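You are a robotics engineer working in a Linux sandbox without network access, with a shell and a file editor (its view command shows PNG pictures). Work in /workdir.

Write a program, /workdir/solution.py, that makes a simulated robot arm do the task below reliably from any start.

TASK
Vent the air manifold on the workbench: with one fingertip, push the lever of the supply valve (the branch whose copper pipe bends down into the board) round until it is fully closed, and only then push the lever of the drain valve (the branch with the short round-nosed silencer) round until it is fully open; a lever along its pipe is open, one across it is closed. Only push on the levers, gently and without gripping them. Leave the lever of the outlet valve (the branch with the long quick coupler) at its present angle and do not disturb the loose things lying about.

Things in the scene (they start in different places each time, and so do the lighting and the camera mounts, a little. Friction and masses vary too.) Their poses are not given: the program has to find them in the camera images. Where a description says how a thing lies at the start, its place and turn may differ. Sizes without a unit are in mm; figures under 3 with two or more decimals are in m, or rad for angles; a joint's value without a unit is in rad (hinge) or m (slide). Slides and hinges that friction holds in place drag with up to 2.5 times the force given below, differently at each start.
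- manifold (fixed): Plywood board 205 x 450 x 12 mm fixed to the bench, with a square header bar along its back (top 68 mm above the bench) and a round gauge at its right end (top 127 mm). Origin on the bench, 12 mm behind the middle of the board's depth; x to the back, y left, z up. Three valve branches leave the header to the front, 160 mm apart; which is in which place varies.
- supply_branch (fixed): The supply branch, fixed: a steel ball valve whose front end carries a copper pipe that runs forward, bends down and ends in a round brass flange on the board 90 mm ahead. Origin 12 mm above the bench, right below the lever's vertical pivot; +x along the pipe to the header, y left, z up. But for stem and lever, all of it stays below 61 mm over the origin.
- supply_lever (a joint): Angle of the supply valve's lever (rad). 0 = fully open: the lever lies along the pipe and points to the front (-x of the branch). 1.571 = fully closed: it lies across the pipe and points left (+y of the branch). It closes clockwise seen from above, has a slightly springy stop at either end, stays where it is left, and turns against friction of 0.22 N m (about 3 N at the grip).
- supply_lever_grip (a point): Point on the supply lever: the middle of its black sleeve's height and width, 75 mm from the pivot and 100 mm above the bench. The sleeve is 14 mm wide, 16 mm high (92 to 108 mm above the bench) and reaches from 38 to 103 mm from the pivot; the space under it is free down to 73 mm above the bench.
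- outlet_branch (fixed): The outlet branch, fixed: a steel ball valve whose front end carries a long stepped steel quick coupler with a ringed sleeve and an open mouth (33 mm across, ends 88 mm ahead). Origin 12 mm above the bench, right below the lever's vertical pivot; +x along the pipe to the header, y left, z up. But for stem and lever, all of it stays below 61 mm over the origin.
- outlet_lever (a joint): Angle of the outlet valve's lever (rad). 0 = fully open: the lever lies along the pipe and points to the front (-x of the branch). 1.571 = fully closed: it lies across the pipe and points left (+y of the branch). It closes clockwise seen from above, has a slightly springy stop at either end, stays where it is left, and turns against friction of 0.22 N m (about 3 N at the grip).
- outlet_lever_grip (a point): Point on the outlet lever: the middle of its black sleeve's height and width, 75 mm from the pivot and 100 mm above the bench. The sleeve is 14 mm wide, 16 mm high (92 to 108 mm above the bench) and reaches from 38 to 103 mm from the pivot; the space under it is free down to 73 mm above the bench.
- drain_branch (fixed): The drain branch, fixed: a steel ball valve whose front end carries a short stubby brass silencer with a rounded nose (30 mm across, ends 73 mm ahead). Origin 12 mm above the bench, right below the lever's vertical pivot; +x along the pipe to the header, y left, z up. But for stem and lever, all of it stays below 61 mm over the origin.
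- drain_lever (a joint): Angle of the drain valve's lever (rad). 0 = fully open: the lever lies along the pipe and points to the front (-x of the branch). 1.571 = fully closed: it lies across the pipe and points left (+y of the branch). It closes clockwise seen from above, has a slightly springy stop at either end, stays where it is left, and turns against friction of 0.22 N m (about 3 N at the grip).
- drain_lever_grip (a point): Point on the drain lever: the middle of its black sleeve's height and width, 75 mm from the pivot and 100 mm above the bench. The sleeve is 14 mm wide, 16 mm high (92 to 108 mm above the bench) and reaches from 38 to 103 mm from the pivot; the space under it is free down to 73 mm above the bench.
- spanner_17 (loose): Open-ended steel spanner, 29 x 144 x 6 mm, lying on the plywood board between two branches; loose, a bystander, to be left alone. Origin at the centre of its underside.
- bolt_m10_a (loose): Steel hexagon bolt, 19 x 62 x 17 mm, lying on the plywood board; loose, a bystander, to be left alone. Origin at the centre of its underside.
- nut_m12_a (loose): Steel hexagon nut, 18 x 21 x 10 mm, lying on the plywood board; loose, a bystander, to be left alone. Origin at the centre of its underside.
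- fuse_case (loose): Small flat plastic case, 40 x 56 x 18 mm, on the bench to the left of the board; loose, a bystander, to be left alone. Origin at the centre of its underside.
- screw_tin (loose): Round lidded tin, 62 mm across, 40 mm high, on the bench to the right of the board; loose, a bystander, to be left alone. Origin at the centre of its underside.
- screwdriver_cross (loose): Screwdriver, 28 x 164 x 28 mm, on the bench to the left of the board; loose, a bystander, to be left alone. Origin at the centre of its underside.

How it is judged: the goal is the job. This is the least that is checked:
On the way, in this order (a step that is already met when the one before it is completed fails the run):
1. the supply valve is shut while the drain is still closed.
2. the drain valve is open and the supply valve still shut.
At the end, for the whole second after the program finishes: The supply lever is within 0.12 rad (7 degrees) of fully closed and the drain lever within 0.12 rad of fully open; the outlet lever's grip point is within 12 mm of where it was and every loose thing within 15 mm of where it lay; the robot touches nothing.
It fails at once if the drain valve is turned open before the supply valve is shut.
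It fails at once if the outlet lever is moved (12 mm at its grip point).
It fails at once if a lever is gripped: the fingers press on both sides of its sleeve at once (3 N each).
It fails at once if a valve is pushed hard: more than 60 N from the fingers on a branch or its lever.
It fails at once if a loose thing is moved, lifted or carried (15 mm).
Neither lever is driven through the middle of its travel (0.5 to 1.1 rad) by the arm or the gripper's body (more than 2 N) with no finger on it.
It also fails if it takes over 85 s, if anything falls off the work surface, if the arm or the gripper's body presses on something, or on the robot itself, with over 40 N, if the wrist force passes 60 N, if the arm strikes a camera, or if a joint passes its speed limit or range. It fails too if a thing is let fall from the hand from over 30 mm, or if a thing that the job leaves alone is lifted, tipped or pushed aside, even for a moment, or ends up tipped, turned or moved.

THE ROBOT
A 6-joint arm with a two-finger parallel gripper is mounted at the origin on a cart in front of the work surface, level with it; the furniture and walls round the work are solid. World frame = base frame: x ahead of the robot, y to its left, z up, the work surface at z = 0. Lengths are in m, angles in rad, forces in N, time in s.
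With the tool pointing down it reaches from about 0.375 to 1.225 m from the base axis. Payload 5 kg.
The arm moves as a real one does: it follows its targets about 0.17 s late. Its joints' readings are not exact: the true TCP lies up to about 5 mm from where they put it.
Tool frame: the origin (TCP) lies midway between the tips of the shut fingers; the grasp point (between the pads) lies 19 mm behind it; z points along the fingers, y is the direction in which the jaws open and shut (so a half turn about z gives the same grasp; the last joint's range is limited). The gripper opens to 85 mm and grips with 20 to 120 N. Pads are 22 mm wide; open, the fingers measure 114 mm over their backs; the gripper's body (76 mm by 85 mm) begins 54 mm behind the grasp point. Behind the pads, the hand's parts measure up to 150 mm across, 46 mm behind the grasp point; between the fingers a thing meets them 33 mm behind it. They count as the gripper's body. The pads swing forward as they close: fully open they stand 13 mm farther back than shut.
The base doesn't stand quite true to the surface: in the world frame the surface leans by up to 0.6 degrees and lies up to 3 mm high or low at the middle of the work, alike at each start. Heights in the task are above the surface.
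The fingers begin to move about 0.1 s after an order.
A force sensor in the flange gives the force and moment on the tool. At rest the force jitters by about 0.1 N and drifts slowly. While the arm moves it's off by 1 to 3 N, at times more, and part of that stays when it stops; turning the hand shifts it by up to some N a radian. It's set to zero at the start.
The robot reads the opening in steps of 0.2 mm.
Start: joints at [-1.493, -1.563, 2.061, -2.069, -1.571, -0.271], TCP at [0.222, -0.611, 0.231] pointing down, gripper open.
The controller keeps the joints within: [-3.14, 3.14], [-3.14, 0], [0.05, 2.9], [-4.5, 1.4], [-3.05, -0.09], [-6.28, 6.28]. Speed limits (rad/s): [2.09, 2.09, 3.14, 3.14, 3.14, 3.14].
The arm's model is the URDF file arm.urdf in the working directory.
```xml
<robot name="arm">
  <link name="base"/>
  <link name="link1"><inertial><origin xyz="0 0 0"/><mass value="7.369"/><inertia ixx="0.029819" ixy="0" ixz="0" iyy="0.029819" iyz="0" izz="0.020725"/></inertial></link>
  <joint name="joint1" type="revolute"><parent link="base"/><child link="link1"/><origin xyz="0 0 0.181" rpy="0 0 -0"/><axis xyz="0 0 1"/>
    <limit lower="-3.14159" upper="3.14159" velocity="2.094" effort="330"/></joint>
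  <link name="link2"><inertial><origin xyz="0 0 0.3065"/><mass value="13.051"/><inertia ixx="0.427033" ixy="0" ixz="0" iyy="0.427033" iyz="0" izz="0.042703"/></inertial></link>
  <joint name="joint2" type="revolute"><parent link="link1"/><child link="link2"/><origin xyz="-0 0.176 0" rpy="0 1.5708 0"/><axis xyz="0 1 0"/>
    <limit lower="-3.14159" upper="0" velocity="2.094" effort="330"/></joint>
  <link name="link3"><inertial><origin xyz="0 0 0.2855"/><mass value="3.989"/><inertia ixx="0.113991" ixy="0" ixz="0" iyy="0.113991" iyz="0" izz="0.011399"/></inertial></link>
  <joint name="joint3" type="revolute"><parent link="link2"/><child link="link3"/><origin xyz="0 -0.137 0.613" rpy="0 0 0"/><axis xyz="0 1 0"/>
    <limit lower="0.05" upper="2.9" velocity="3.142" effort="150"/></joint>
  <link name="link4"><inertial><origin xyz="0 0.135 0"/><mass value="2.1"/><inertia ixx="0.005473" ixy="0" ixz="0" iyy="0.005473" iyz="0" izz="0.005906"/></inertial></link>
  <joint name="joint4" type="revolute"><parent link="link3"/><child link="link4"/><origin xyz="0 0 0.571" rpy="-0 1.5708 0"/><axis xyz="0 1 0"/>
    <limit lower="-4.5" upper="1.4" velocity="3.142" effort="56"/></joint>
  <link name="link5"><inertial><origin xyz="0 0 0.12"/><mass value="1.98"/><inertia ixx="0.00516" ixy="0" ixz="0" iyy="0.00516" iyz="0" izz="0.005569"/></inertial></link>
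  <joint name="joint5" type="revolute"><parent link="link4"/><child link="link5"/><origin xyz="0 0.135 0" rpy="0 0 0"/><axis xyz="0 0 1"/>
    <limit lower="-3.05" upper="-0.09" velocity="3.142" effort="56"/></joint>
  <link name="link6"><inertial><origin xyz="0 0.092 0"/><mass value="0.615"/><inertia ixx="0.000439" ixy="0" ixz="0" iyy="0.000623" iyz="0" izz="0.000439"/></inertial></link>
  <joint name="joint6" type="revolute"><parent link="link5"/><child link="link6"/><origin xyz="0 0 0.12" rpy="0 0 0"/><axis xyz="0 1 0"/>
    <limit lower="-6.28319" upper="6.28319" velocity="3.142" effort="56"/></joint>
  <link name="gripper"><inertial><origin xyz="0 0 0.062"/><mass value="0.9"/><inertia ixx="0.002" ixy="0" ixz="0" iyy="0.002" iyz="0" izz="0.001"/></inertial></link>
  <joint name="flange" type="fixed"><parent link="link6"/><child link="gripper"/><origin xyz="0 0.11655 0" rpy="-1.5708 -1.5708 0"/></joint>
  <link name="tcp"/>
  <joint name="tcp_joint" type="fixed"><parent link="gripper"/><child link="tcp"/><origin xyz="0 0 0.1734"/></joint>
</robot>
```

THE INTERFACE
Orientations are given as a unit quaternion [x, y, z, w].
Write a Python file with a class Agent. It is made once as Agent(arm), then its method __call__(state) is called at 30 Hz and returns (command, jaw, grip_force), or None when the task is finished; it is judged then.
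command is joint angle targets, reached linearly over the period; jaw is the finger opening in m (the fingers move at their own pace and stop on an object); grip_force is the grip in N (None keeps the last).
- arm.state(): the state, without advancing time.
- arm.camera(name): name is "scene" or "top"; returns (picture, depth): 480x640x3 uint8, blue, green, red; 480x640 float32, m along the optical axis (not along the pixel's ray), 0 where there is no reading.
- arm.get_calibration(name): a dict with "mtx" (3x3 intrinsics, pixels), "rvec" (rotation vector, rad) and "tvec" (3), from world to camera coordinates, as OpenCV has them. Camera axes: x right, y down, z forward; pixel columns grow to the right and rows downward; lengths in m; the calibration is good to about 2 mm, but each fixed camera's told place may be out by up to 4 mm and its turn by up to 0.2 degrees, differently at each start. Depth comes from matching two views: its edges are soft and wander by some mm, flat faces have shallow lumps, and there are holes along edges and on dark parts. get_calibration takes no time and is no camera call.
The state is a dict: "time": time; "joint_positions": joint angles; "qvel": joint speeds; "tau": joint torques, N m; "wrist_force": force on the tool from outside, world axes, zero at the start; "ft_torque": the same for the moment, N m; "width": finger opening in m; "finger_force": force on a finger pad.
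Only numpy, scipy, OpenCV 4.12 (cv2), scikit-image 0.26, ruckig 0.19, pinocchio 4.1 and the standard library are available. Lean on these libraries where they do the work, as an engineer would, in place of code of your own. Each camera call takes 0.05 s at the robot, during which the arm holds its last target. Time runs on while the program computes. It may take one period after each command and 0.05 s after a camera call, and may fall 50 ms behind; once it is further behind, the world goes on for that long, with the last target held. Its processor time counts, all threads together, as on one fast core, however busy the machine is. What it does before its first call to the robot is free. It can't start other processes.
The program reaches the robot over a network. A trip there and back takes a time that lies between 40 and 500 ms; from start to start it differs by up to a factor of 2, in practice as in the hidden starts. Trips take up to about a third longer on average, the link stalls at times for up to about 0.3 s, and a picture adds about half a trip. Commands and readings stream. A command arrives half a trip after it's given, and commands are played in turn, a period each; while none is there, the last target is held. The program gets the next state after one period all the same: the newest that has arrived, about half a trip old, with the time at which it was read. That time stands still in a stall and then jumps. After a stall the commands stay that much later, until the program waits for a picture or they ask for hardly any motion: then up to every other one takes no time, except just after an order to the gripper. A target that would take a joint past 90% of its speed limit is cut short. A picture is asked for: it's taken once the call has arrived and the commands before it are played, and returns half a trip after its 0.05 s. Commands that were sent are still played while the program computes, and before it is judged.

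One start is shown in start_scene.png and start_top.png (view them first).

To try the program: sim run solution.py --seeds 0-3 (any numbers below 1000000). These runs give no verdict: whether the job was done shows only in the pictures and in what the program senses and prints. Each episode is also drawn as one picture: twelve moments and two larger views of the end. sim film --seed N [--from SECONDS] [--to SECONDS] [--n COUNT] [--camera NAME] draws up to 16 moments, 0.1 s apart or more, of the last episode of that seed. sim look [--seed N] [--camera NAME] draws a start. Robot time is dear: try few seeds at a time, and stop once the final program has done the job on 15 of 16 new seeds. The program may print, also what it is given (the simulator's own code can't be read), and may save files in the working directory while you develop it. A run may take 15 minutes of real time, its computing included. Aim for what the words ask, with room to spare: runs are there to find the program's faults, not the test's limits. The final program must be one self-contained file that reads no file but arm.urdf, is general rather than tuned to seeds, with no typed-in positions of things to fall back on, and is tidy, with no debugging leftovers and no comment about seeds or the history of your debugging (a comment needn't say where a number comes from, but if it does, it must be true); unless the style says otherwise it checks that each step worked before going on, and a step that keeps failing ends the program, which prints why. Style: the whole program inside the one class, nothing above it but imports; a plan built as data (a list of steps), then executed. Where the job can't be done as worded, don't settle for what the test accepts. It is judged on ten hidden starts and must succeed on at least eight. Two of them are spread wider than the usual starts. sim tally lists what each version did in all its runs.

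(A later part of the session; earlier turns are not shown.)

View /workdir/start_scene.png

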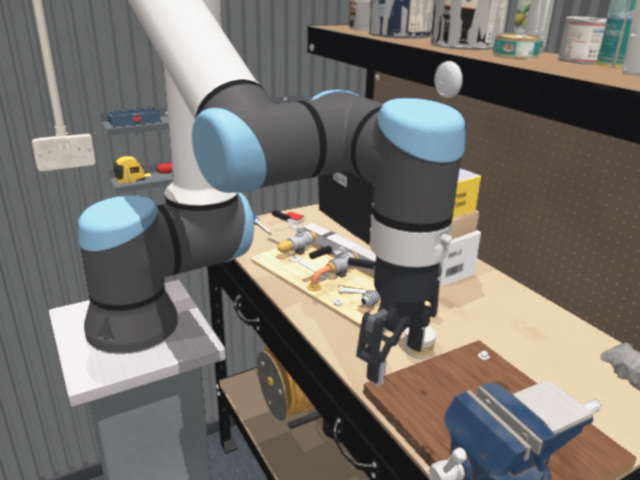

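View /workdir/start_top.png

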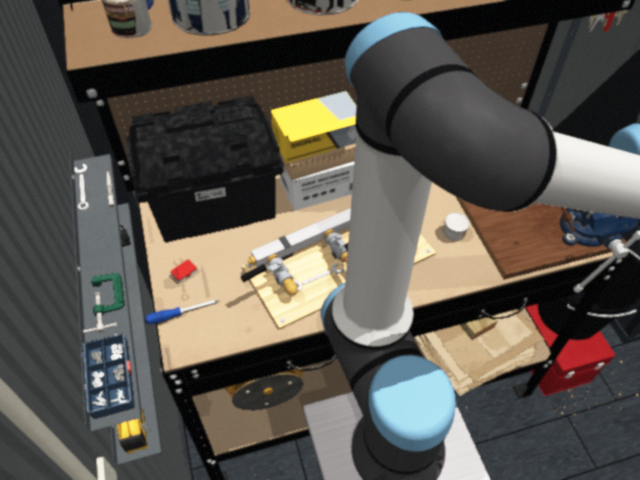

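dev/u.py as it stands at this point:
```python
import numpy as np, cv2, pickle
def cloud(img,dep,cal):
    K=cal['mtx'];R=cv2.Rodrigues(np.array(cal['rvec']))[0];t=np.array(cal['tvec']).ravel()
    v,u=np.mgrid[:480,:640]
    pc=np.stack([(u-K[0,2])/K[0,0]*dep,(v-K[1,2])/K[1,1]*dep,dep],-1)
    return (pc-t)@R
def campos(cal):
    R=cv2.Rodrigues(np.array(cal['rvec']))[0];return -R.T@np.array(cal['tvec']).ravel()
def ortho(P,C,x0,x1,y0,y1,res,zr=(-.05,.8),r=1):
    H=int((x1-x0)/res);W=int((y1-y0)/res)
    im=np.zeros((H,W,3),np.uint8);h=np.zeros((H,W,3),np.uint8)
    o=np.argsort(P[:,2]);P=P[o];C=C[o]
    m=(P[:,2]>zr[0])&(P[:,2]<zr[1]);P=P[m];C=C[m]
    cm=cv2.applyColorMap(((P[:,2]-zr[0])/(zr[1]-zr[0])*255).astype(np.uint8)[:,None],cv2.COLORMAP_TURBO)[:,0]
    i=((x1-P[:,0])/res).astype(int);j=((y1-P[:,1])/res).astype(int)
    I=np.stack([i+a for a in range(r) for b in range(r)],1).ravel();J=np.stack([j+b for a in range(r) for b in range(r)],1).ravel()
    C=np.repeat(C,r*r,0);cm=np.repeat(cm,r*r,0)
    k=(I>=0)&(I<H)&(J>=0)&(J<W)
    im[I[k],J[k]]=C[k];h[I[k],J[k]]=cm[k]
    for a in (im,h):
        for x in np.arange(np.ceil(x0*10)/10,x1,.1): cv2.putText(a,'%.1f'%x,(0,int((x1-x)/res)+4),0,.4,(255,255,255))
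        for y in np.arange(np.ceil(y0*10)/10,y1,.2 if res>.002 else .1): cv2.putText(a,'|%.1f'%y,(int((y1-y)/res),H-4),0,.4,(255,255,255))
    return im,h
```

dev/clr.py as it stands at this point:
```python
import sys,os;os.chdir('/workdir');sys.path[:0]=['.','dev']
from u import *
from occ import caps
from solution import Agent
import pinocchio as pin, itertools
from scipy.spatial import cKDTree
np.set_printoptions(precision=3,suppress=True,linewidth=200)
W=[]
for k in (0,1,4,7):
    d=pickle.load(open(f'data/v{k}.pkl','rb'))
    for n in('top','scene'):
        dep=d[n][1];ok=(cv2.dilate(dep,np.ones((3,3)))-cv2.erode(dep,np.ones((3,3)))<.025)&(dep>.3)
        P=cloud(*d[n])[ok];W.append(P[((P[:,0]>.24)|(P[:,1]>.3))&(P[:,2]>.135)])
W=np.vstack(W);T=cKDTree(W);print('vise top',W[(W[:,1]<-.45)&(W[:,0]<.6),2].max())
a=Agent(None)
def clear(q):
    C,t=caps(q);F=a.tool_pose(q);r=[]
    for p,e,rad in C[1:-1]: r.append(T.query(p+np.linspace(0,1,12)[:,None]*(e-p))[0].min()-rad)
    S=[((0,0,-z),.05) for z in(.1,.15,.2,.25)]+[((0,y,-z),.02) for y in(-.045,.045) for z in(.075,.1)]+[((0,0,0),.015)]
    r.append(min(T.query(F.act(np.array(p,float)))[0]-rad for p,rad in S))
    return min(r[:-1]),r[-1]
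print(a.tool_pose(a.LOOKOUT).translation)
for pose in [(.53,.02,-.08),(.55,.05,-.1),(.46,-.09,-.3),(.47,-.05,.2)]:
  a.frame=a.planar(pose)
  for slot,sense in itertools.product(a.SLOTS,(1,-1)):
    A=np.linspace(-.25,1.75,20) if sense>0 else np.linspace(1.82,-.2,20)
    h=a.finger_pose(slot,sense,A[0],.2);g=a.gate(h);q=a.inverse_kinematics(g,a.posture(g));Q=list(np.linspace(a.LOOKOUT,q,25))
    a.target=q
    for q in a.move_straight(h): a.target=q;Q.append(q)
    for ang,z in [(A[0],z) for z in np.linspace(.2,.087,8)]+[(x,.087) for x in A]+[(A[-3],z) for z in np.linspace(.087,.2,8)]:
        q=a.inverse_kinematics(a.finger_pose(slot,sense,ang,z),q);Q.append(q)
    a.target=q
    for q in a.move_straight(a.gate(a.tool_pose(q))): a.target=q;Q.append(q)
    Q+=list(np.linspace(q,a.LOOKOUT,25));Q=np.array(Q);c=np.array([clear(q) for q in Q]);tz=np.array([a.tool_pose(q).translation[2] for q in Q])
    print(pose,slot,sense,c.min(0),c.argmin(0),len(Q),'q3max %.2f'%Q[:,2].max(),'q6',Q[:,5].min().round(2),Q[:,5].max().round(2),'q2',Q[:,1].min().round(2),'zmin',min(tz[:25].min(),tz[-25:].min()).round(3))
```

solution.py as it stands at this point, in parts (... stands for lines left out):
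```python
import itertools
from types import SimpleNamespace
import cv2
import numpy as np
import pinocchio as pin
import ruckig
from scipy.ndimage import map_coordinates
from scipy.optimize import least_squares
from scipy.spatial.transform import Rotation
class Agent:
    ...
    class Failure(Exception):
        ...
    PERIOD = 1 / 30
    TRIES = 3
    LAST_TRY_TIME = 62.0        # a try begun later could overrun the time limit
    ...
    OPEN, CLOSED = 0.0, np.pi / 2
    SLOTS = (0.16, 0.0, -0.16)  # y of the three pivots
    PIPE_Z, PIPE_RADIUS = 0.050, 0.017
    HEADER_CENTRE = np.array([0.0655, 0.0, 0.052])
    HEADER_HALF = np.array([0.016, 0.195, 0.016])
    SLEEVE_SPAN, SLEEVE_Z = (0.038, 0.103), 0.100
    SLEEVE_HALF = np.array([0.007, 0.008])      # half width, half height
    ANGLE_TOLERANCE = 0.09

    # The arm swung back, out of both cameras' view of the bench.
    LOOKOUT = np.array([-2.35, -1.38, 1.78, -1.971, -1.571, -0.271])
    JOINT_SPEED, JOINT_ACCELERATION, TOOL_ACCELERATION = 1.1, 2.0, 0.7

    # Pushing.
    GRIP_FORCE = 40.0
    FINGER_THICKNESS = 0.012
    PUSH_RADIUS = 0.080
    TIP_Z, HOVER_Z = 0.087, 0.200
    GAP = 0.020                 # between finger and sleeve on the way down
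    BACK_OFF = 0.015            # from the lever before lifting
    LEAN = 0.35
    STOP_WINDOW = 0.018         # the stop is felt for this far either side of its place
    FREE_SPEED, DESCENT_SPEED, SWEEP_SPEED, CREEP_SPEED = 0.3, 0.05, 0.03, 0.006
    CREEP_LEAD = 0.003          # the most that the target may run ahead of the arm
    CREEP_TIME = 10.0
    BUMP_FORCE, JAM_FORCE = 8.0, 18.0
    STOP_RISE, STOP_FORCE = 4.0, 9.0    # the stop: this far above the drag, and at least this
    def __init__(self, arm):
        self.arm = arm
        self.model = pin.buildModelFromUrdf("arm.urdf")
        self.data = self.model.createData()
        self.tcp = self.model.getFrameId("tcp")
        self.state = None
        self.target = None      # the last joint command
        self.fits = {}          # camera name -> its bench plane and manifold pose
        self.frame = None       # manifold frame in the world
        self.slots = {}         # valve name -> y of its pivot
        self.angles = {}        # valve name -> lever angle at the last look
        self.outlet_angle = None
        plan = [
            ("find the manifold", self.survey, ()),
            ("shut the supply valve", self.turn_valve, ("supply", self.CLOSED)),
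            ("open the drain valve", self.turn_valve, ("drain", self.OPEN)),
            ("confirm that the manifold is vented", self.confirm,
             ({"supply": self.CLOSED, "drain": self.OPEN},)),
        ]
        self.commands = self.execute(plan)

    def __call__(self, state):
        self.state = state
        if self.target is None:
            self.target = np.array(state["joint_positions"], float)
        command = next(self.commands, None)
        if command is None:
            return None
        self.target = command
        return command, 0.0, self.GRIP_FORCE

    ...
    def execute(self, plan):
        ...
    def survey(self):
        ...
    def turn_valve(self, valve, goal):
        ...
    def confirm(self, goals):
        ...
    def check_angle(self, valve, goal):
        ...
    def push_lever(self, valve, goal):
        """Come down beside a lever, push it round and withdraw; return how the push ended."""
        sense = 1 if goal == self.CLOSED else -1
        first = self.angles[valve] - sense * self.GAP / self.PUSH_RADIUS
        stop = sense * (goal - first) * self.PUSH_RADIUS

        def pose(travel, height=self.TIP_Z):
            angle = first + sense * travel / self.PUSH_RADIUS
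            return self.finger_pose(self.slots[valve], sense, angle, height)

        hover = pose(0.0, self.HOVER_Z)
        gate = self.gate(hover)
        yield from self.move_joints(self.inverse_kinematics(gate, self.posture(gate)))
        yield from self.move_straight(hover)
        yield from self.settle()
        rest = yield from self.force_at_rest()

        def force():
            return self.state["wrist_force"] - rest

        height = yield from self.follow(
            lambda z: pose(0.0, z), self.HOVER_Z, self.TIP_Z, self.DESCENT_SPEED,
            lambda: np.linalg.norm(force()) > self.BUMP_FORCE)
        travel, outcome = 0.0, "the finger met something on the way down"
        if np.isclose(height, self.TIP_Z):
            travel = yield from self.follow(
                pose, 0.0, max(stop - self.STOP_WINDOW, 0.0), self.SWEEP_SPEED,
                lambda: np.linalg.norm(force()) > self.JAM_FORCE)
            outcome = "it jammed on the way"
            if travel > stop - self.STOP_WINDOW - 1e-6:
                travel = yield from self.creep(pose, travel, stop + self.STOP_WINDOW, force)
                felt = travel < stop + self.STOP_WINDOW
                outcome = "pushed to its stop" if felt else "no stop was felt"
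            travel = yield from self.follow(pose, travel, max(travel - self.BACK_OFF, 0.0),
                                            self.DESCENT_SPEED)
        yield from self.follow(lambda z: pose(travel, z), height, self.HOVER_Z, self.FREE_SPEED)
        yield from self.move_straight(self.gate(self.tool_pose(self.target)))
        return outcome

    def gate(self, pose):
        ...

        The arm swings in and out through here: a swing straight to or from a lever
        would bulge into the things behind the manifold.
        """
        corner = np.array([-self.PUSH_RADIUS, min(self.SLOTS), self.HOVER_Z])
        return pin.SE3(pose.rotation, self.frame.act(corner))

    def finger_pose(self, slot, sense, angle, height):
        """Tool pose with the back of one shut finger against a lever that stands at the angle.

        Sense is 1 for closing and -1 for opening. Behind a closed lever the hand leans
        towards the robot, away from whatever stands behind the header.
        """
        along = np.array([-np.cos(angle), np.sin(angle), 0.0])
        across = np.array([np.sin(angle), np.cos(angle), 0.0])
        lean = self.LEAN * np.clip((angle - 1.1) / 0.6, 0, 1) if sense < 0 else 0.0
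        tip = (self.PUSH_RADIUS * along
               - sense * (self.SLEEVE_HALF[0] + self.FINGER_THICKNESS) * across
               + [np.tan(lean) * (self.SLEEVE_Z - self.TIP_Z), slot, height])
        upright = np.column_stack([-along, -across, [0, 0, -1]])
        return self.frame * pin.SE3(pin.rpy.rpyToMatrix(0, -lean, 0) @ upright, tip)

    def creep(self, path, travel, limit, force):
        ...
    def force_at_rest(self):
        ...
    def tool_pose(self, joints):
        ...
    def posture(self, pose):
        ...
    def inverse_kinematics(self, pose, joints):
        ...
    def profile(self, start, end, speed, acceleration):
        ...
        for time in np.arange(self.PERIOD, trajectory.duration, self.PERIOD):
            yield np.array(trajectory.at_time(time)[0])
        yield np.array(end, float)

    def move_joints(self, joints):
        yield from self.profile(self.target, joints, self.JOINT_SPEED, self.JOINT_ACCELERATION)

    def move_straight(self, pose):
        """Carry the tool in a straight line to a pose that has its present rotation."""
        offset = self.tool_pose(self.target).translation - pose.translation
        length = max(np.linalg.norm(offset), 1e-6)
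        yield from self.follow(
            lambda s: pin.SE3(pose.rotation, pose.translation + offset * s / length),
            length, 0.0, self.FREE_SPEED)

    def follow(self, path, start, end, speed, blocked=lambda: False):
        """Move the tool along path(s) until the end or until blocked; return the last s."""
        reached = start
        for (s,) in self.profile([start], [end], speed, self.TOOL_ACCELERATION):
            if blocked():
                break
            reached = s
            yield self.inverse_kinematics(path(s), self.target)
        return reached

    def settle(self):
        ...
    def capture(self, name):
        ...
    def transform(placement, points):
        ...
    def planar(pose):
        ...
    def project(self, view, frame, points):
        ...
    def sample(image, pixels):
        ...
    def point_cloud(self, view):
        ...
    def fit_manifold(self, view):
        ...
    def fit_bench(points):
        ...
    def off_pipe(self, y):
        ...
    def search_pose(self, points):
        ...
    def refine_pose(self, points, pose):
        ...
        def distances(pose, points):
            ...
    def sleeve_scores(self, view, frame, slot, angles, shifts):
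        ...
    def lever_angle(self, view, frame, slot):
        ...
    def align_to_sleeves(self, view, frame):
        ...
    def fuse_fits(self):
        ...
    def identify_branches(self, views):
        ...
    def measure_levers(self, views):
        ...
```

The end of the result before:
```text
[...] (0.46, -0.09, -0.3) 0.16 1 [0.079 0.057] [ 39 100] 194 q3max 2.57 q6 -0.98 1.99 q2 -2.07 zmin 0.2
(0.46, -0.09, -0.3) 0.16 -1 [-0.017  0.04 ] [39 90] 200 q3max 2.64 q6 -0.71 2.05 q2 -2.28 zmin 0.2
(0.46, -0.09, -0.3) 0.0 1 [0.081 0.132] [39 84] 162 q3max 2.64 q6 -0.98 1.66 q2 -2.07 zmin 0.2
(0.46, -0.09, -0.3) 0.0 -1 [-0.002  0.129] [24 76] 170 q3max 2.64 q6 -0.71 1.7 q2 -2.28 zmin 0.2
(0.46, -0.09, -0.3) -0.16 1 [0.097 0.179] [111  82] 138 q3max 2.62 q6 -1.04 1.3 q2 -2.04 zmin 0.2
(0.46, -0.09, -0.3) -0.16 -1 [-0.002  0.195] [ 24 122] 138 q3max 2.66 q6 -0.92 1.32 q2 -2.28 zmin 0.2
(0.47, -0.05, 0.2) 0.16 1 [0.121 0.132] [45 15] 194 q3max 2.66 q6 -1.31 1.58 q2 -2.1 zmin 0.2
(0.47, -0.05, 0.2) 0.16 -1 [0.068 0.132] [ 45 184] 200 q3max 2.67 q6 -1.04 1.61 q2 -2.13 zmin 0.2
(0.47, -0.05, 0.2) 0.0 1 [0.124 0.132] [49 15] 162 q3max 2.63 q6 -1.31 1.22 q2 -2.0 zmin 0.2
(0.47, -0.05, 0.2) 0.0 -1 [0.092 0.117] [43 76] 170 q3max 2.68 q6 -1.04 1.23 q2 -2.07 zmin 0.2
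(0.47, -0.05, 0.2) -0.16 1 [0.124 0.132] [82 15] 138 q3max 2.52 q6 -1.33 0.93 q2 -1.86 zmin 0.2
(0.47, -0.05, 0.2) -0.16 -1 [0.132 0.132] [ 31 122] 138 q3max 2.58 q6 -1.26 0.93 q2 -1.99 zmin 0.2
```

```bash
cd /workdir; python - <<'E'
s=open('solution.py').read()
s=s.replace('''        hover = pose(0.0, self.HOVER_Z)
        gate = self.gate(hover)
        yield from self.move_joints(self.inverse_kinematics(gate, self.posture(gate)))
        yield from self.move_straight(hover)
''','''        # The arm swings in and out over the manifold's front right corner: a swing
        # straight to or from a lever would bulge into the things behind the header.
        gate = self.finger_pose(min(self.SLOTS), -1, self.OPEN, self.HOVER_Z)
        yield from self.move_joints(self.inverse_kinematics(gate, self.posture(gate)))
        yield from self.move_straight(pose(0.0, self.HOVER_Z))
''')
s=s.replace("self.move_straight(self.gate(self.tool_pose(self.target)))","self.move_straight(gate)")
i=s.index("    def gate");j=s.index("    def finger_pose");s=s[:i]+s[j:]
i=s.index("    def move_straight");j=s.index("    def follow");s=s[:i]+'''    def move_straight(self, goal):
        """Carry the tool to a pose in a straight line, turning it evenly on the way."""
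        start = self.tool_pose(self.target)
        shift = goal.translation - start.translation
        turn = pin.log3(start.rotation.T @ goal.rotation)
        length = max(np.linalg.norm(shift), 0.2 * np.linalg.norm(turn), 1e-6)

        def pose(s):
            return pin.SE3(start.rotation @ pin.exp3(turn * s / length),
                           start.translation + shift * s / length)

        yield from self.follow(pose, 0.0, length, self.FREE_SPEED)

'''+s[j:]
open('solution.py','w').write(s)
s=open('dev/clr.py').read()
s=s.replace("g=a.gate(h)","g=a.finger_pose(-.16,-1,0,.2)").replace("a.gate(a.tool_pose(q))","g").replace("(P[:,0]>.24)|","(P[:,0]>.3)|((P[:,0]>.2)&(P[:,1]<-.5))|")
open('dev/clr.py','w').write(s)
E
python dev/clr.py | cut -c1-110; cat solution.py dev/logtail.py > dev/logged.py; sim run dev/logged.py --seeds 1
```

```text
vise top 0.16124817386399484
[-0.412 -0.665  0.271]
(0.53, 0.02, -0.08) 0.16 1 [0.079 0.036] [106  98] 190 q3max 2.47 q6 -0.57 1.99 q2 -1.92 zmin 0.2
(0.53, 0.02, -0.08) 0.16 -1 [0.115 0.018] [82 88] 196 q3max 2.46 q6 -0.57 2.05 q2 -1.93 zmin 0.2
(0.53, 0.02, -0.08) 0.0 1 [0.089 0.048] [90 82] 166 q3max 2.54 q6 -0.59 1.69 q2 -1.92 zmin 0.2
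(0.53, 0.02, -0.08) 0.0 -1 [0.126 0.029] [80 86] 178 q3max 2.54 q6 -0.57 1.74 q2 -1.93 zmin 0.2
(0.53, 0.02, -0.08) -0.16 1 [0.102 0.107] [85 77] 161 q3max 2.53 q6 -0.92 1.38 q2 -1.91 zmin 0.2
(0.53, 0.02, -0.08) -0.16 -1 [0.135 0.095] [96 88] 151 q3max 2.55 q6 -0.8 1.41 q2 -1.91 zmin 0.2
(0.55, 0.05, -0.1) 0.16 1 [0.052 0.011] [106  98] 190 q3max 2.42 q6 -0.46 2.05 q2 -1.89 zmin 0.2
(0.55, 0.05, -0.1) 0.16 -1 [ 0.088 -0.006] [96 89] 196 q3max 2.40 q6 -0.46 2.11 q2 -1.89 zmin 0.2
(0.55, 0.05, -0.1) 0.0 1 [0.066 0.028] [90 82] 166 q3max 2.51 q6 -0.49 1.77 q2 -1.89 zmin 0.2
(0.55, 0.05, -0.1) 0.0 -1 [0.102 0.007] [80 85] 178 q3max 2.50 q6 -0.46 1.83 q2 -1.89 zmin 0.2
(0.55, 0.05, -0.1) -0.16 1 [0.085 0.086] [85 77] 161 q3max 2.52 q6 -0.82 1.47 q2 -1.89 zmin 0.2
(0.55, 0.05, -0.1) -0.16 -1 [0.118 0.071] [96 88] 151 q3max 2.53 q6 -0.7 1.51 q2 -1.89 zmin 0.2
(0.46, -0.09, -0.3) 0.16 1 [0.078 0.057] [37 98] 190 q3max 2.57 q6 -0.69 1.99 q2 -2.08 zmin 0.2
(0.46, -0.09, -0.3) 0.16 -1 [0.077 0.04 ] [157  88] 196 q3max 2.56 q6 -0.69 2.05 q2 -2.08 zmin 0.2
(0.46, -0.09, -0.3) 0.0 1 [0.08  0.132] [36 82] 166 q3max 2.64 q6 -0.69 1.66 q2 -2.07 zmin 0.2
(0.46, -0.09, -0.3) 0.0 -1 [0.077 0.129] [138  86] 178 q3max 2.64 q6 -0.69 1.7 q2 -2.08 zmin 0.2
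(0.46, -0.09, -0.3) -0.16 1 [0.086 0.179] [135  85] 161 q3max 2.62 q6 -1.04 1.3 q2 -2.05 zmin 0.2
(0.46, -0.09, -0.3) -0.16 -1 [0.086 0.193] [116  15] 151 q3max 2.66 q6 -0.92 1.32 q2 -2.05 zmin 0.2
(0.47, -0.05, 0.2) 0.16 1 [0.121 0.138] [43 15] 190 q3max 2.66 q6 -1.03 1.58 q2 -2.1 zmin 0.2
(0.47, -0.05, 0.2) 0.16 -1 [0.119 0.138] [151  15] 196 q3max 2.67 q6 -1.03 1.61 q2 -2.12 zmin 0.2
(0.47, -0.05, 0.2) 0.0 1 [0.124 0.134] [47 82] 166 q3max 2.63 q6 -1.12 1.22 q2 -2.0 zmin 0.2
(0.47, -0.05, 0.2) 0.0 -1 [0.119 0.117] [132  86] 178 q3max 2.68 q6 -1.03 1.23 q2 -2.07 zmin 0.2
(0.47, -0.05, 0.2) -0.16 1 [0.124 0.132] [85 85] 161 q3max 2.52 q6 -1.33 0.93 q2 -1.88 zmin 0.2
(0.47, -0.05, 0.2) -0.16 -1 [0.152 0.133] [96 83] 151 q3max 2.58 q6 -1.26 0.93 q2 -1.88 zmin 0.2
seed 1: ran (47.48 s, 0.64 s of it while the program computed)
  peaks (forces smoothed over 0.04 s; joint_speed as a share of its limit): {'wrist_N': 48.09, 'joint_speed': 0.63}
  printed:
      0_1549 ['top', 'scene'] [ 0.497 -0.025 -0.001] yaw -0.06 {'supply': -0.16, 'drain': 0.0, 'outlet': 0.16} {'supply': 0.04, 'drain': 1.52, 'outlet': 0.49}
      creep end rel. predicted stop 4.6 mm
    The supply lever: pushed to its stop; seen at 1.57 rad.
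      creep end rel. predicted stop 3.8 mm
    The drain lever: pushed to its stop; seen at 0.02 rad.
    Done: the supply valve is shut and the drain valve is open.
      {'supply': 1.57, 'drain': 0.02, 'outlet': 0.49}
seed 1 drawn, picture: /workdir/pics/film_10_1.png
1 run
```

```bash
cd /workdir; cat > dev/tr.py <<'E'
import sys,os;os.chdir('/workdir');sys.path[:0]=['.','dev']
from u import *
from solution import Agent
np.set_printoptions(precision=1,suppress=True,linewidth=200)
a=Agent(None);d=pickle.load(open(sys.argv[1],'rb'));L=d['log'];Fi=np.linalg.inv(d['frame'])
P=lambda q:(Fi@a.tool_pose(q).homogeneous)[:3,3]*1e3
t=np.array([l[0]['time'] for l in L]);F=np.array([l[0]['wrist_force'] for l in L])@Fi[:3,:3].T
M=np.array([P(l[0]['joint_positions']) for l in L]);C=np.array([P(l[1]) for l in L]);cr=np.array([l[2]=='creep' for l in L])
im=np.full((700,1800,3),255,np.uint8)
for y in range(-30,31,5): cv2.line(im,(0,350-y*10),(1800,350-y*10),(220,220,220));cv2.putText(im,str(y),(0,350-y*10),0,.4,(0,0,0))
X=t/t[-1]*1800
for x in X[cr]: cv2.line(im,(int(x),690),(int(x),700),(0,0,0))
for k,c in enumerate([(0,0,255),(0,160,0),(255,0,0)]): cv2.polylines(im,[np.c_[X,350-F[:,k]*10].astype(np.int32)],False,c)
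cv2.polylines(im,[np.c_[X,350-(M[:,2]-87)].astype(np.int32)],False,(160,160,160))
cv2.polylines(im,[np.c_[X,350-np.array([l[0]['finger_force'] for l in L])*5].astype(np.int32)],False,(200,0,200))
cv2.imwrite('pics/t.png',im)
if len(sys.argv)>2:
  for e in np.nonzero(cr[:-1]&~cr[1:])[0]:
    for i in range(e-14,e+24,1): print('%.2f'%t[i],int(cr[i]),C[i],M[i],F[i],round(L[i][0]['finger_force'],1),L[i][0]['width'])
    print()
E
python dev/tr.py data/r0_*.pkl 1
```

View /workdir/pics/t.png

View /workdir/pics/film_10_1.png

```text
17.14 1 [-17.2 -79.6  87. ] [-20.1 -80.1  86.9] [-5.3  2.3  2.8] 1.6 -0.0
17.19 1 [-17.  -79.5  87. ] [-19.7 -80.   86.9] [-5.1  2.9  2.1] 1.6 -0.0
17.21 1 [-16.8 -79.5  87. ] [-19.6 -79.9  86.9] [-5.4  2.9  2.4] 1.6 -0.0
17.24 1 [-16.6 -79.5  87. ] [-19.4 -79.8  86.9] [-5.   2.4  2.4] 1.6 -0.0
17.27 1 [-16.4 -79.4  87. ] [-19.3 -79.8  86.9] [-5.3  2.1  3. ] 1.6 -0.0
17.31 1 [-16.2 -79.4  87. ] [-19.1 -79.8  86.9] [-4.7  1.9  2.1] 1.6 -0.0
17.33 1 [-16.  -79.3  87. ] [-18.9 -79.7  86.9] [-5.2  1.9  1.8] 1.6 -0.0
17.38 1 [-15.8 -79.3  87. ] [-18.6 -79.7  86.9] [-4.8  2.2  1.7] 1.6 -0.0
17.42 1 [-15.6 -79.3  87. ] [-18.4 -79.6  86.9] [-4.9  2.   2. ] 1.6 -0.0
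17.45 1 [-15.4 -79.2  87. ] [-18.2 -79.6  86.9] [-5.   2.4  2.7] 1.6 -0.0
17.48 1 [-15.2 -79.2  87. ] [-18.  -79.5  86.8] [-4.6  2.4  2.4] 1.6 -0.0
17.52 1 [-15.  -79.2  87. ] [-17.8 -79.5  86.9] [-4.6  1.9  2.1] 1.6 -0.0
17.55 1 [-14.8 -79.1  87. ] [-17.6 -79.4  86.8] [-5.   2.5  2. ] 1.6 -0.0
17.57 1 [-14.6 -79.1  87. ] [-17.5 -79.4  86.8] [-6.4  2.7  3. ] 2.3 -0.0
17.60 1 [-14.4 -79.   87. ] [-17.4 -79.3  86.8] [-9.   2.6  5.3] 3.7 -0.0
17.65 0 [-14.4 -79.   87. ] [-17.2 -79.3  86.8] [-13.3   2.1   7.9] 5.7 -0.0
17.69 0 [-14.5 -79.1  87. ] [-17.1 -79.2  86.7] [-16.3   2.7  10. ] 7.3 -0.0
17.73 0 [-15.  -79.1  87. ] [-17.  -79.2  86.7] [-18.9   3.2  12.3] 8.7 -0.0
17.74 0 [-15.8 -79.3  87. ] [-17.  -79.1  86.6] [-20.4   3.1  13.3] 9.3 -0.0
17.77 0 [-17.  -79.5  87. ] [-16.9 -79.1  86.6] [-23.2   2.7  15.6] 10.7 -0.0
17.82 0 [-18.5 -79.9  87. ] [-16.8 -79.1  86.6] [-26.5   2.6  18.1] 12.5 -0.0
17.85 0 [-20.1 -80.3  87. ] [-16.7 -79.   86.5] [-28.7   2.7  20.8] 13.9 -0.0
17.88 0 [-21.7 -80.7  87. ] [-16.6 -79.   86.5] [-31.    2.3  22.4] 15.0 -0.0
17.90 0 [-23.4 -81.2  87. ] [-16.6 -78.9  86.4] [-33.2   2.5  23.9] 16.1 -0.0
17.95 0 [-25.  -81.7  87. ] [-16.5 -78.9  86.4] [-37.8   2.2  27. ] 18.2 -0.0
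17.98 0 [-26.5 -82.2  87. ] [-16.3 -78.9  86.4] [-40.3   2.1  28.7] 19.4 -0.0
18.02 0 [-27.7 -82.6  87. ] [-16.4 -78.8  86.3] [-41.4   2.1  30. ] 20.0 -0.0
18.05 0 [-28.5 -82.9  87. ] [-16.4 -78.9  86.4] [-40.5   2.3  29.8] 19.6 -0.0
18.08 0 [-29.  -83.1  87. ] [-16.5 -78.9  86.4] [-36.6   2.   27.3] 17.7 -0.0
18.12 0 [-29.2 -83.1  87. ] [-16.7 -79.   86.4] [-29.3   1.2  23. ] 14.4 -0.0
18.14 0 [-29.2 -83.1  87. ] [-16.9 -79.1  86.6] [-22.2   1.3  17.7] 10.8 -0.0
18.18 0 [-29.2 -83.1  87. ] [-17.4 -79.3  86.7] [-10.5   1.7   9.1] 4.7 -0.0
18.22 0 [-29.2 -83.1  87. ] [-18.1 -79.6  86.9] [-1.1 -1.3  0.8] 0.0 -0.0
18.25 0 [-29.2 -83.1  87.2] [-19.1 -80.   87. ] [-0.4 -0.2  0.7] 0.0 -0.0
18.28 0 [-29.2 -83.1  87.6] [-20.4 -80.4  87. ] [-0.8  0.2  0.4] 0.0 0.0
18.32 0 [-29.2 -83.1  88.4] [-21.8 -80.8  87. ] [-0.7 -0.3 -0.3] 0.0 0.0
18.34 0 [-29.2 -83.1  89.7] [-22.9 -81.1  87. ] [-0.7  0.2  0.7] 0.0 0.0
18.37 0 [-29.2 -83.1  91.7] [-23.9 -81.5  87. ] [-0.8 -0.5 -0.3] 0.0 0.0

39.19 1 [-80.2  18.   87. ] [-79.5  21.1  87. ] [0.9 9.8 4.2] 1.8 -0.0
39.23 1 [-80.3  17.8  87. ] [-79.4  20.8  87.1] [0.8 9.7 4.1] 1.8 -0.0
39.28 1 [-80.3  17.6  87. ] [-79.6  20.5  87.1] [0.4 9.3 3.5] 1.8 -0.0
39.32 1 [-80.4  17.4  87. ] [-79.7  20.3  87.1] [0.7 9.6 3.3] 1.8 -0.0
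39.36 1 [-80.4  17.2  87. ] [-79.7  20.1  87. ] [0.6 9.5 3.2] 1.8 -0.0
39.38 1 [-80.5  17.   87. ] [-79.8  19.9  87.1] [0.6 9.7 3.5] 1.8 -0.0
39.41 1 [-80.5  16.8  87. ] [-79.8  19.8  87. ] [0.2 9.2 3.6] 1.8 -0.0
39.46 1 [-80.5  16.6  87. ] [-79.9  19.5  87.1] [0.1 9.7 3.6] 1.8 -0.0
39.49 1 [-80.6  16.4  87. ] [-80.   19.3  87. ] [-0.2  9.5  3.6] 1.8 -0.0
39.52 1 [-80.6  16.2  87. ] [-80.   19.1  87. ] [0.4 9.4 3.7] 1.8 -0.0
39.54 1 [-80.7  16.   87. ] [-80.  19.  87.] [0.3 9.4 3.9] 1.8 -0.0
39.58 1 [-80.7  15.8  87. ] [-80.   18.7  87. ] [0.3 9.6 3.7] 1.8 -0.0
39.62 1 [-80.7  15.6  87. ] [-80.1  18.5  87.1] [0.9 9.3 3.6] 1.8 -0.0
39.66 1 [-80.8  15.4  87. ] [-80.2  18.3  87. ] [0.3 9.5 3.6] 1.8 -0.0
39.69 1 [-80.8  15.2  87. ] [-80.2  18.1  87. ] [ 0.1 12.   4.7] 3.2 -0.0
39.73 0 [-80.8  15.2  87. ] [-80.3  18.   87. ] [ 0.1 15.2  5.6] 4.5 -0.0
39.76 0 [-80.8  15.4  87. ] [-80.3  17.9  87. ] [ 0.1 17.7  6.6] 5.8 -0.0
39.79 0 [-80.7  15.8  87. ] [-80.4  17.8  87. ] [ 0.4 20.2  6.8] 7.0 -0.0
39.83 0 [-80.5  16.6  87. ] [-80.4  17.7  87. ] [-0.1 23.1  7.6] 8.5 -0.0
39.85 0 [-80.3  17.8  87. ] [-80.4  17.6  87. ] [-0.2 24.1  8. ] 9.2 -0.0
39.85 0 [-79.9  19.3  87. ] [-80.4  17.6  87. ] [-0.2 24.1  8. ] 9.2 -0.0
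39.85 0 [-79.5  20.9  87. ] [-80.4  17.6  87. ] [-0.2 24.1  8. ] 9.2 -0.0
39.96 0 [-79.1  22.5  87. ] [-80.6  17.3  86.9] [ 0.5 31.7 10.9] 13.2 -0.0
39.98 0 [-78.6  24.2  87. ] [-80.6  17.3  86.9] [ 0.5 33.7 11.3] 14.2 -0.0
40.02 0 [-78.1  25.8  87. ] [-80.6  17.2  86.9] [ 1.  36.8 12.2] 15.8 -0.0
40.06 0 [-77.6  27.3  87. ] [-80.7  17.1  86.9] [ 0.9 39.  13.1] 16.9 -0.0
40.07 0 [-77.1  28.5  87. ] [-80.7  17.1  86.9] [ 1.  39.4 13.4] 17.1 -0.0
40.10 0 [-76.8  29.3  87. ] [-80.8  17.   86.9] [ 0.9 40.8 14.1] 17.9 -0.0
40.16 0 [-76.6  29.8  87. ] [-80.7  17.   86.9] [ 1.1 42.5 14.8] 18.4 -0.0
40.19 0 [-76.6  29.9  87. ] [-80.8  17.1  86.9] [ 0.9 40.9 14.4] 17.7 -0.0
40.23 0 [-76.6  30.   87. ] [-80.7  17.2  86.9] [ 0.4 37.9 13.3] 16.0 -0.0
40.26 0 [-76.6  30.   87. ] [-80.6  17.4  86.9] [ 0.  31.3 11.8] 12.8 -0.0
40.27 0 [-76.6  30.   87. ] [-80.6  17.5  86.9] [ 0.3 26.8  9.9] 10.7 -0.0
40.31 0 [-76.6  30.   87.2] [-80.4  17.9  87. ] [ 0.1 16.4  6.9] 5.4 -0.0
40.35 0 [-76.6  30.   87.6] [-80.1  18.7  87.1] [1.4 4.9 0.7] 0.0 -0.0
40.39 0 [-76.6  30.   88.4] [-79.7  20.   87. ] [1.8 5.4 1. ] 0.0 -0.0
40.42 0 [-76.6  30.   89.7] [-79.4  21.2  87. ] [2.4 5.4 0.1] 0.0 0.0
40.45 0 [-76.6  30.   91.7] [-79.   22.2  87. ] [1.9 4.7 0. ] 0.0 0.0
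```

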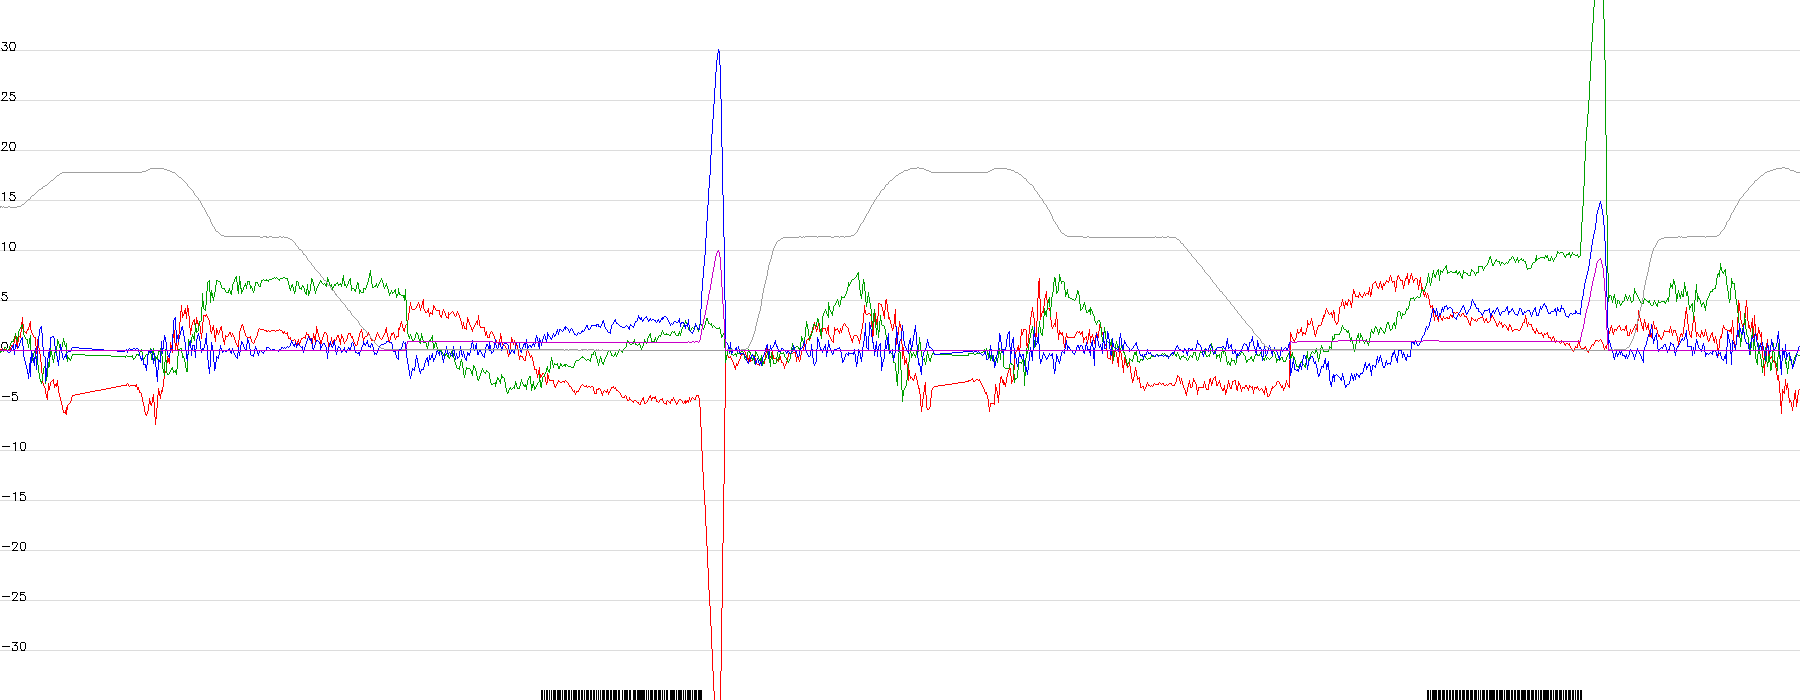

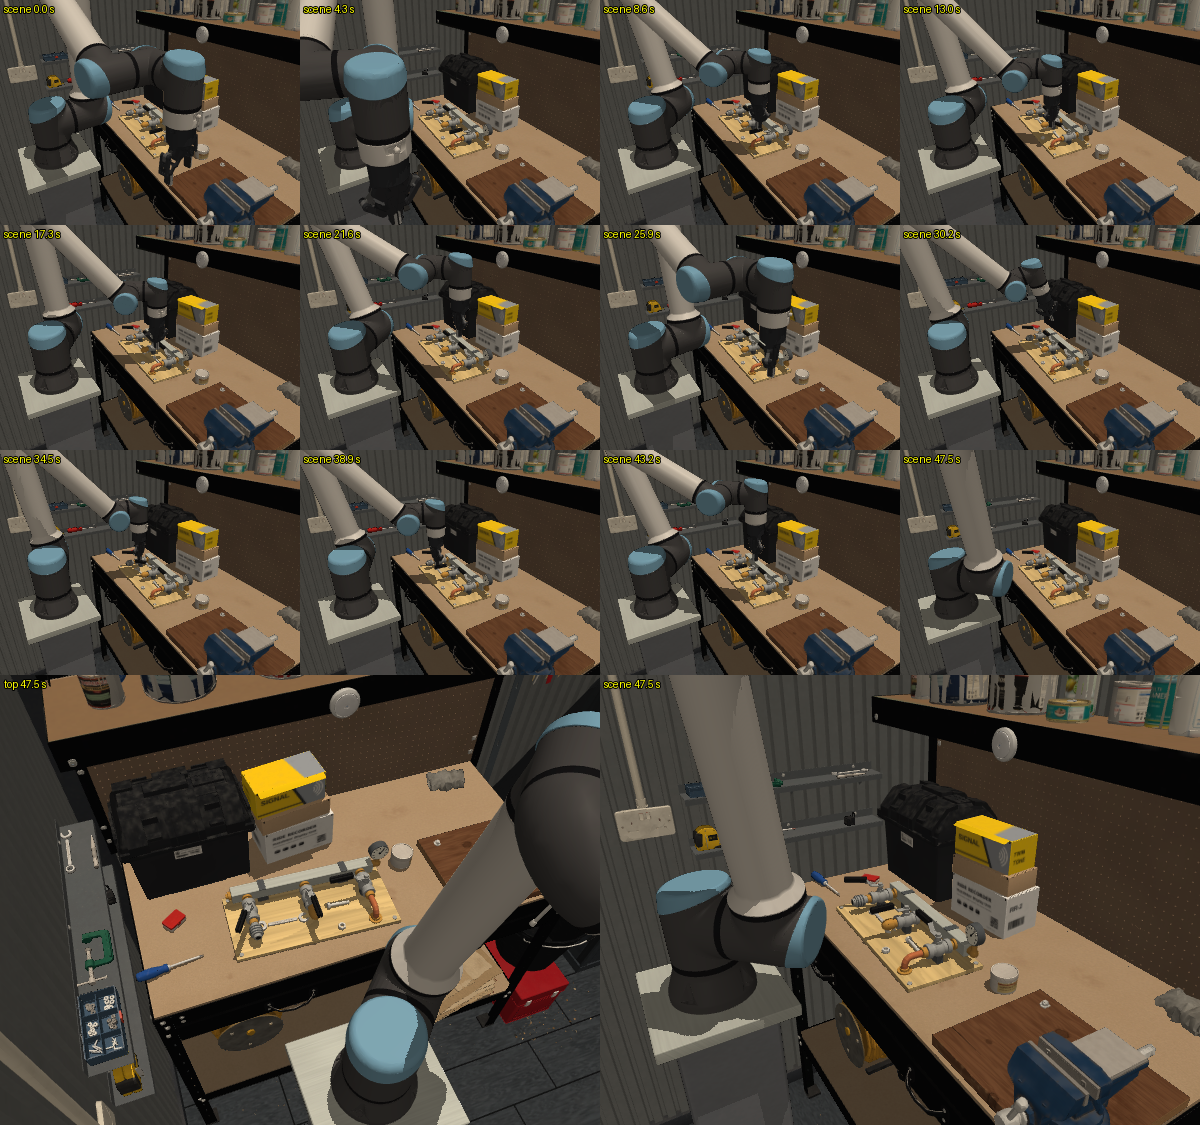

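```bash
cd /workdir; sed -e 's/return command, 0.0, self.GRIP_FORCE/return command, 0.014, 20.0/; s/FINGER_THICKNESS = 0.012/FINGER_THICKNESS = 0.017/; s/0.03, 0.006/0.03, 0.004/; /("open the drain valve"/d; s/, "drain": self.OPEN}/}/' solution.py | cat - dev/logtail.py > dev/exp.py; sim run dev/exp.py --seeds 1; python dev/tr.py data/r1_*.pkl 1
```

View /workdir/pics/t.png

```text
seed 1: ran (26.81 s, 0.51 s of it while the program computed)
  peaks (forces smoothed over 0.04 s; joint_speed as a share of its limit): {'wrist_N': 38.75, 'joint_speed': 0.53}
  printed:
      1_1617 ['top', 'scene'] [ 0.497 -0.025 -0.001] yaw -0.06 {'supply': -0.16, 'drain': 0.0, 'outlet': 0.16} {'supply': 0.04, 'drain': 1.52, 'outlet': 0.49}
      creep end rel. predicted stop 1.9 mm
    The supply lever: pushed to its stop; seen at 1.57 rad.
    Done: the supply valve is shut and the drain valve is open.
      {'supply': 1.57, 'drain': 1.52, 'outlet': 0.49}
seed 1 drawn, picture: /workdir/pics/film_11_1.png
1 run
18.27 1 [-24. -80.  87.] [-26.1 -80.4  86.9] [-4.6  1.4  3. ] 1.7 0.014070000000000001
18.31 1 [-23.9 -80.   87. ] [-25.9 -80.4  86.9] [-4.8  1.1  2.9] 1.7 0.014070000000000001
18.34 1 [-23.7 -79.9  87. ] [-25.8 -80.3  86.9] [-4.9  1.5  3.4] 1.7 0.014070000000000001
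18.36 1 [-23.6 -79.9  87. ] [-25.7 -80.3  86.9] [-5.1  1.5  3.3] 1.7 0.014070000000000001
18.39 1 [-23.5 -79.8  87. ] [-25.6 -80.3  86.9] [-4.9  1.6  3.2] 1.7 0.014070000000000001
18.44 1 [-23.3 -79.8  87. ] [-25.4 -80.2  86.9] [-5.6  1.9  3.5] 1.7 0.014070000000000001
18.47 1 [-23.2 -79.8  87. ] [-25.3 -80.2  86.9] [-5.4  1.2  3. ] 1.7 0.014070000000000001
18.50 1 [-23.1 -79.7  87. ] [-25.2 -80.1  86.9] [-5.7  1.6  3.1] 1.7 0.014070000000000001
18.53 1 [-22.9 -79.7  87. ] [-25.  -80.1  86.9] [-5.6  1.8  3.3] 1.7 0.014070000000000001
18.57 1 [-22.8 -79.6  87. ] [-24.9 -80.   86.9] [-5.6  1.6  3. ] 1.7 0.014070000000000001
18.60 1 [-22.7 -79.6  87. ] [-24.8 -80.   86.9] [-5.4  1.9  2.7] 1.7 0.014070000000000001
18.64 1 [-22.5 -79.6  87. ] [-24.6 -80.   86.9] [-4.9  1.8  3.1] 1.7 0.014070000000000001
18.67 1 [-22.4 -79.5  87. ] [-24.5 -79.9  86.9] [-4.9  1.5  2.7] 1.9 0.014070000000000001
18.70 1 [-22.3 -79.5  87. ] [-24.4 -79.9  86.9] [-7.4  1.8  4.3] 3.0 0.014070000000000001
18.73 1 [-22.1 -79.5  87. ] [-24.4 -79.8  86.8] [-9.3  1.1  5.6] 4.0 0.014070000000000001
18.77 0 [-22.1 -79.5  87. ] [-24.3 -79.8  86.8] [-11.1   1.9   7.2] 5.0 0.014070000000000001
18.80 0 [-22.3 -79.5  87. ] [-24.2 -79.7  86.8] [-12.9   1.6   8.5] 5.9 0.014070000000000001
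18.83 0 [-22.7 -79.6  87. ] [-24.2 -79.7  86.7] [-15.3   1.7  10.3] 6.9 0.014070000000000001
18.88 0 [-23.5 -79.9  87. ] [-24.1 -79.7  86.7] [-17.5   1.4  12.2] 8.1 0.014070000000000001
18.91 0 [-24.7 -80.2  87. ] [-24.  -79.6  86.7] [-19.2   1.1  13.5] 9.1 0.014070000000000001
18.93 0 [-26.2 -80.7  87. ] [-24.  -79.6  86.7] [-20.2   1.4  14.7] 9.6 0.014070000000000001
18.96 0 [-27.8 -81.2  87. ] [-23.9 -79.6  86.7] [-21.9   1.   15.9] 10.5 0.013869000000000001
19.01 0 [-29.4 -81.8  87. ] [-23.9 -79.5  86.6] [-25.1   0.9  18.3] 12.0 0.013869000000000001
19.05 0 [-31.1 -82.5  87. ] [-23.8 -79.4  86.6] [-27.4   1.3  19.7] 13.2 0.013869000000000001
19.07 0 [-32.6 -83.1  87. ] [-23.8 -79.4  86.6] [-28.5   0.8  20.6] 13.7 0.013869000000000001
19.10 0 [-34.1 -83.8  87. ] [-23.7 -79.4  86.6] [-30.2   1.3  22. ] 14.7 0.013869000000000001
19.13 0 [-35.3 -84.3  87. ] [-23.7 -79.3  86.5] [-31.9   0.9  23.5] 15.5 0.013869000000000001
19.17 0 [-36.1 -84.7  87. ] [-23.6 -79.3  86.5] [-33.    0.9  24.5] 15.9 0.013869000000000001
19.22 0 [-36.5 -84.9  87. ] [-23.7 -79.4  86.5] [-30.8   1.   23.5] 15.0 0.013869000000000001
19.24 0 [-36.7 -85.   87. ] [-23.7 -79.5  86.6] [-27.3   1.   21.5] 13.3 0.013869000000000001
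19.27 0 [-36.8 -85.   87. ] [-24.  -79.5  86.6] [-20.    1.   15.9] 10.0 0.013869000000000001
19.32 0 [-36.8 -85.   87. ] [-24.4 -79.8  86.8] [-7.1  1.5  6.3] 3.2 0.013869000000000001
19.34 0 [-36.8 -85.   87. ] [-24.8 -80.1  86.9] [-0.9 -0.2 -0.5] 0.0 0.014070000000000001
19.38 0 [-36.8 -85.   87.2] [-25.6 -80.5  87. ] [-0.6 -1.  -0.1] 0.0 0.014070000000000001
19.40 0 [-36.8 -85.   87.6] [-26.5 -80.8  87. ] [-0.2 -1.6 -0.3] 0.0 0.014070000000000001
19.44 0 [-36.8 -85.   88.4] [-28.1 -81.4  87. ] [-0.8 -1.1  0.1] 0.0 0.014070000000000001
19.48 0 [-36.8 -85.   89.7] [-29.5 -82.   87. ] [-1.1 -1.  -0.2] 0.0 0.014070000000000001
19.51 0 [-36.8 -85.   91.7] [-30.9 -82.5  87.1] [-0.8  0.1 -0.1] 0.0 0.014070000000000001
```

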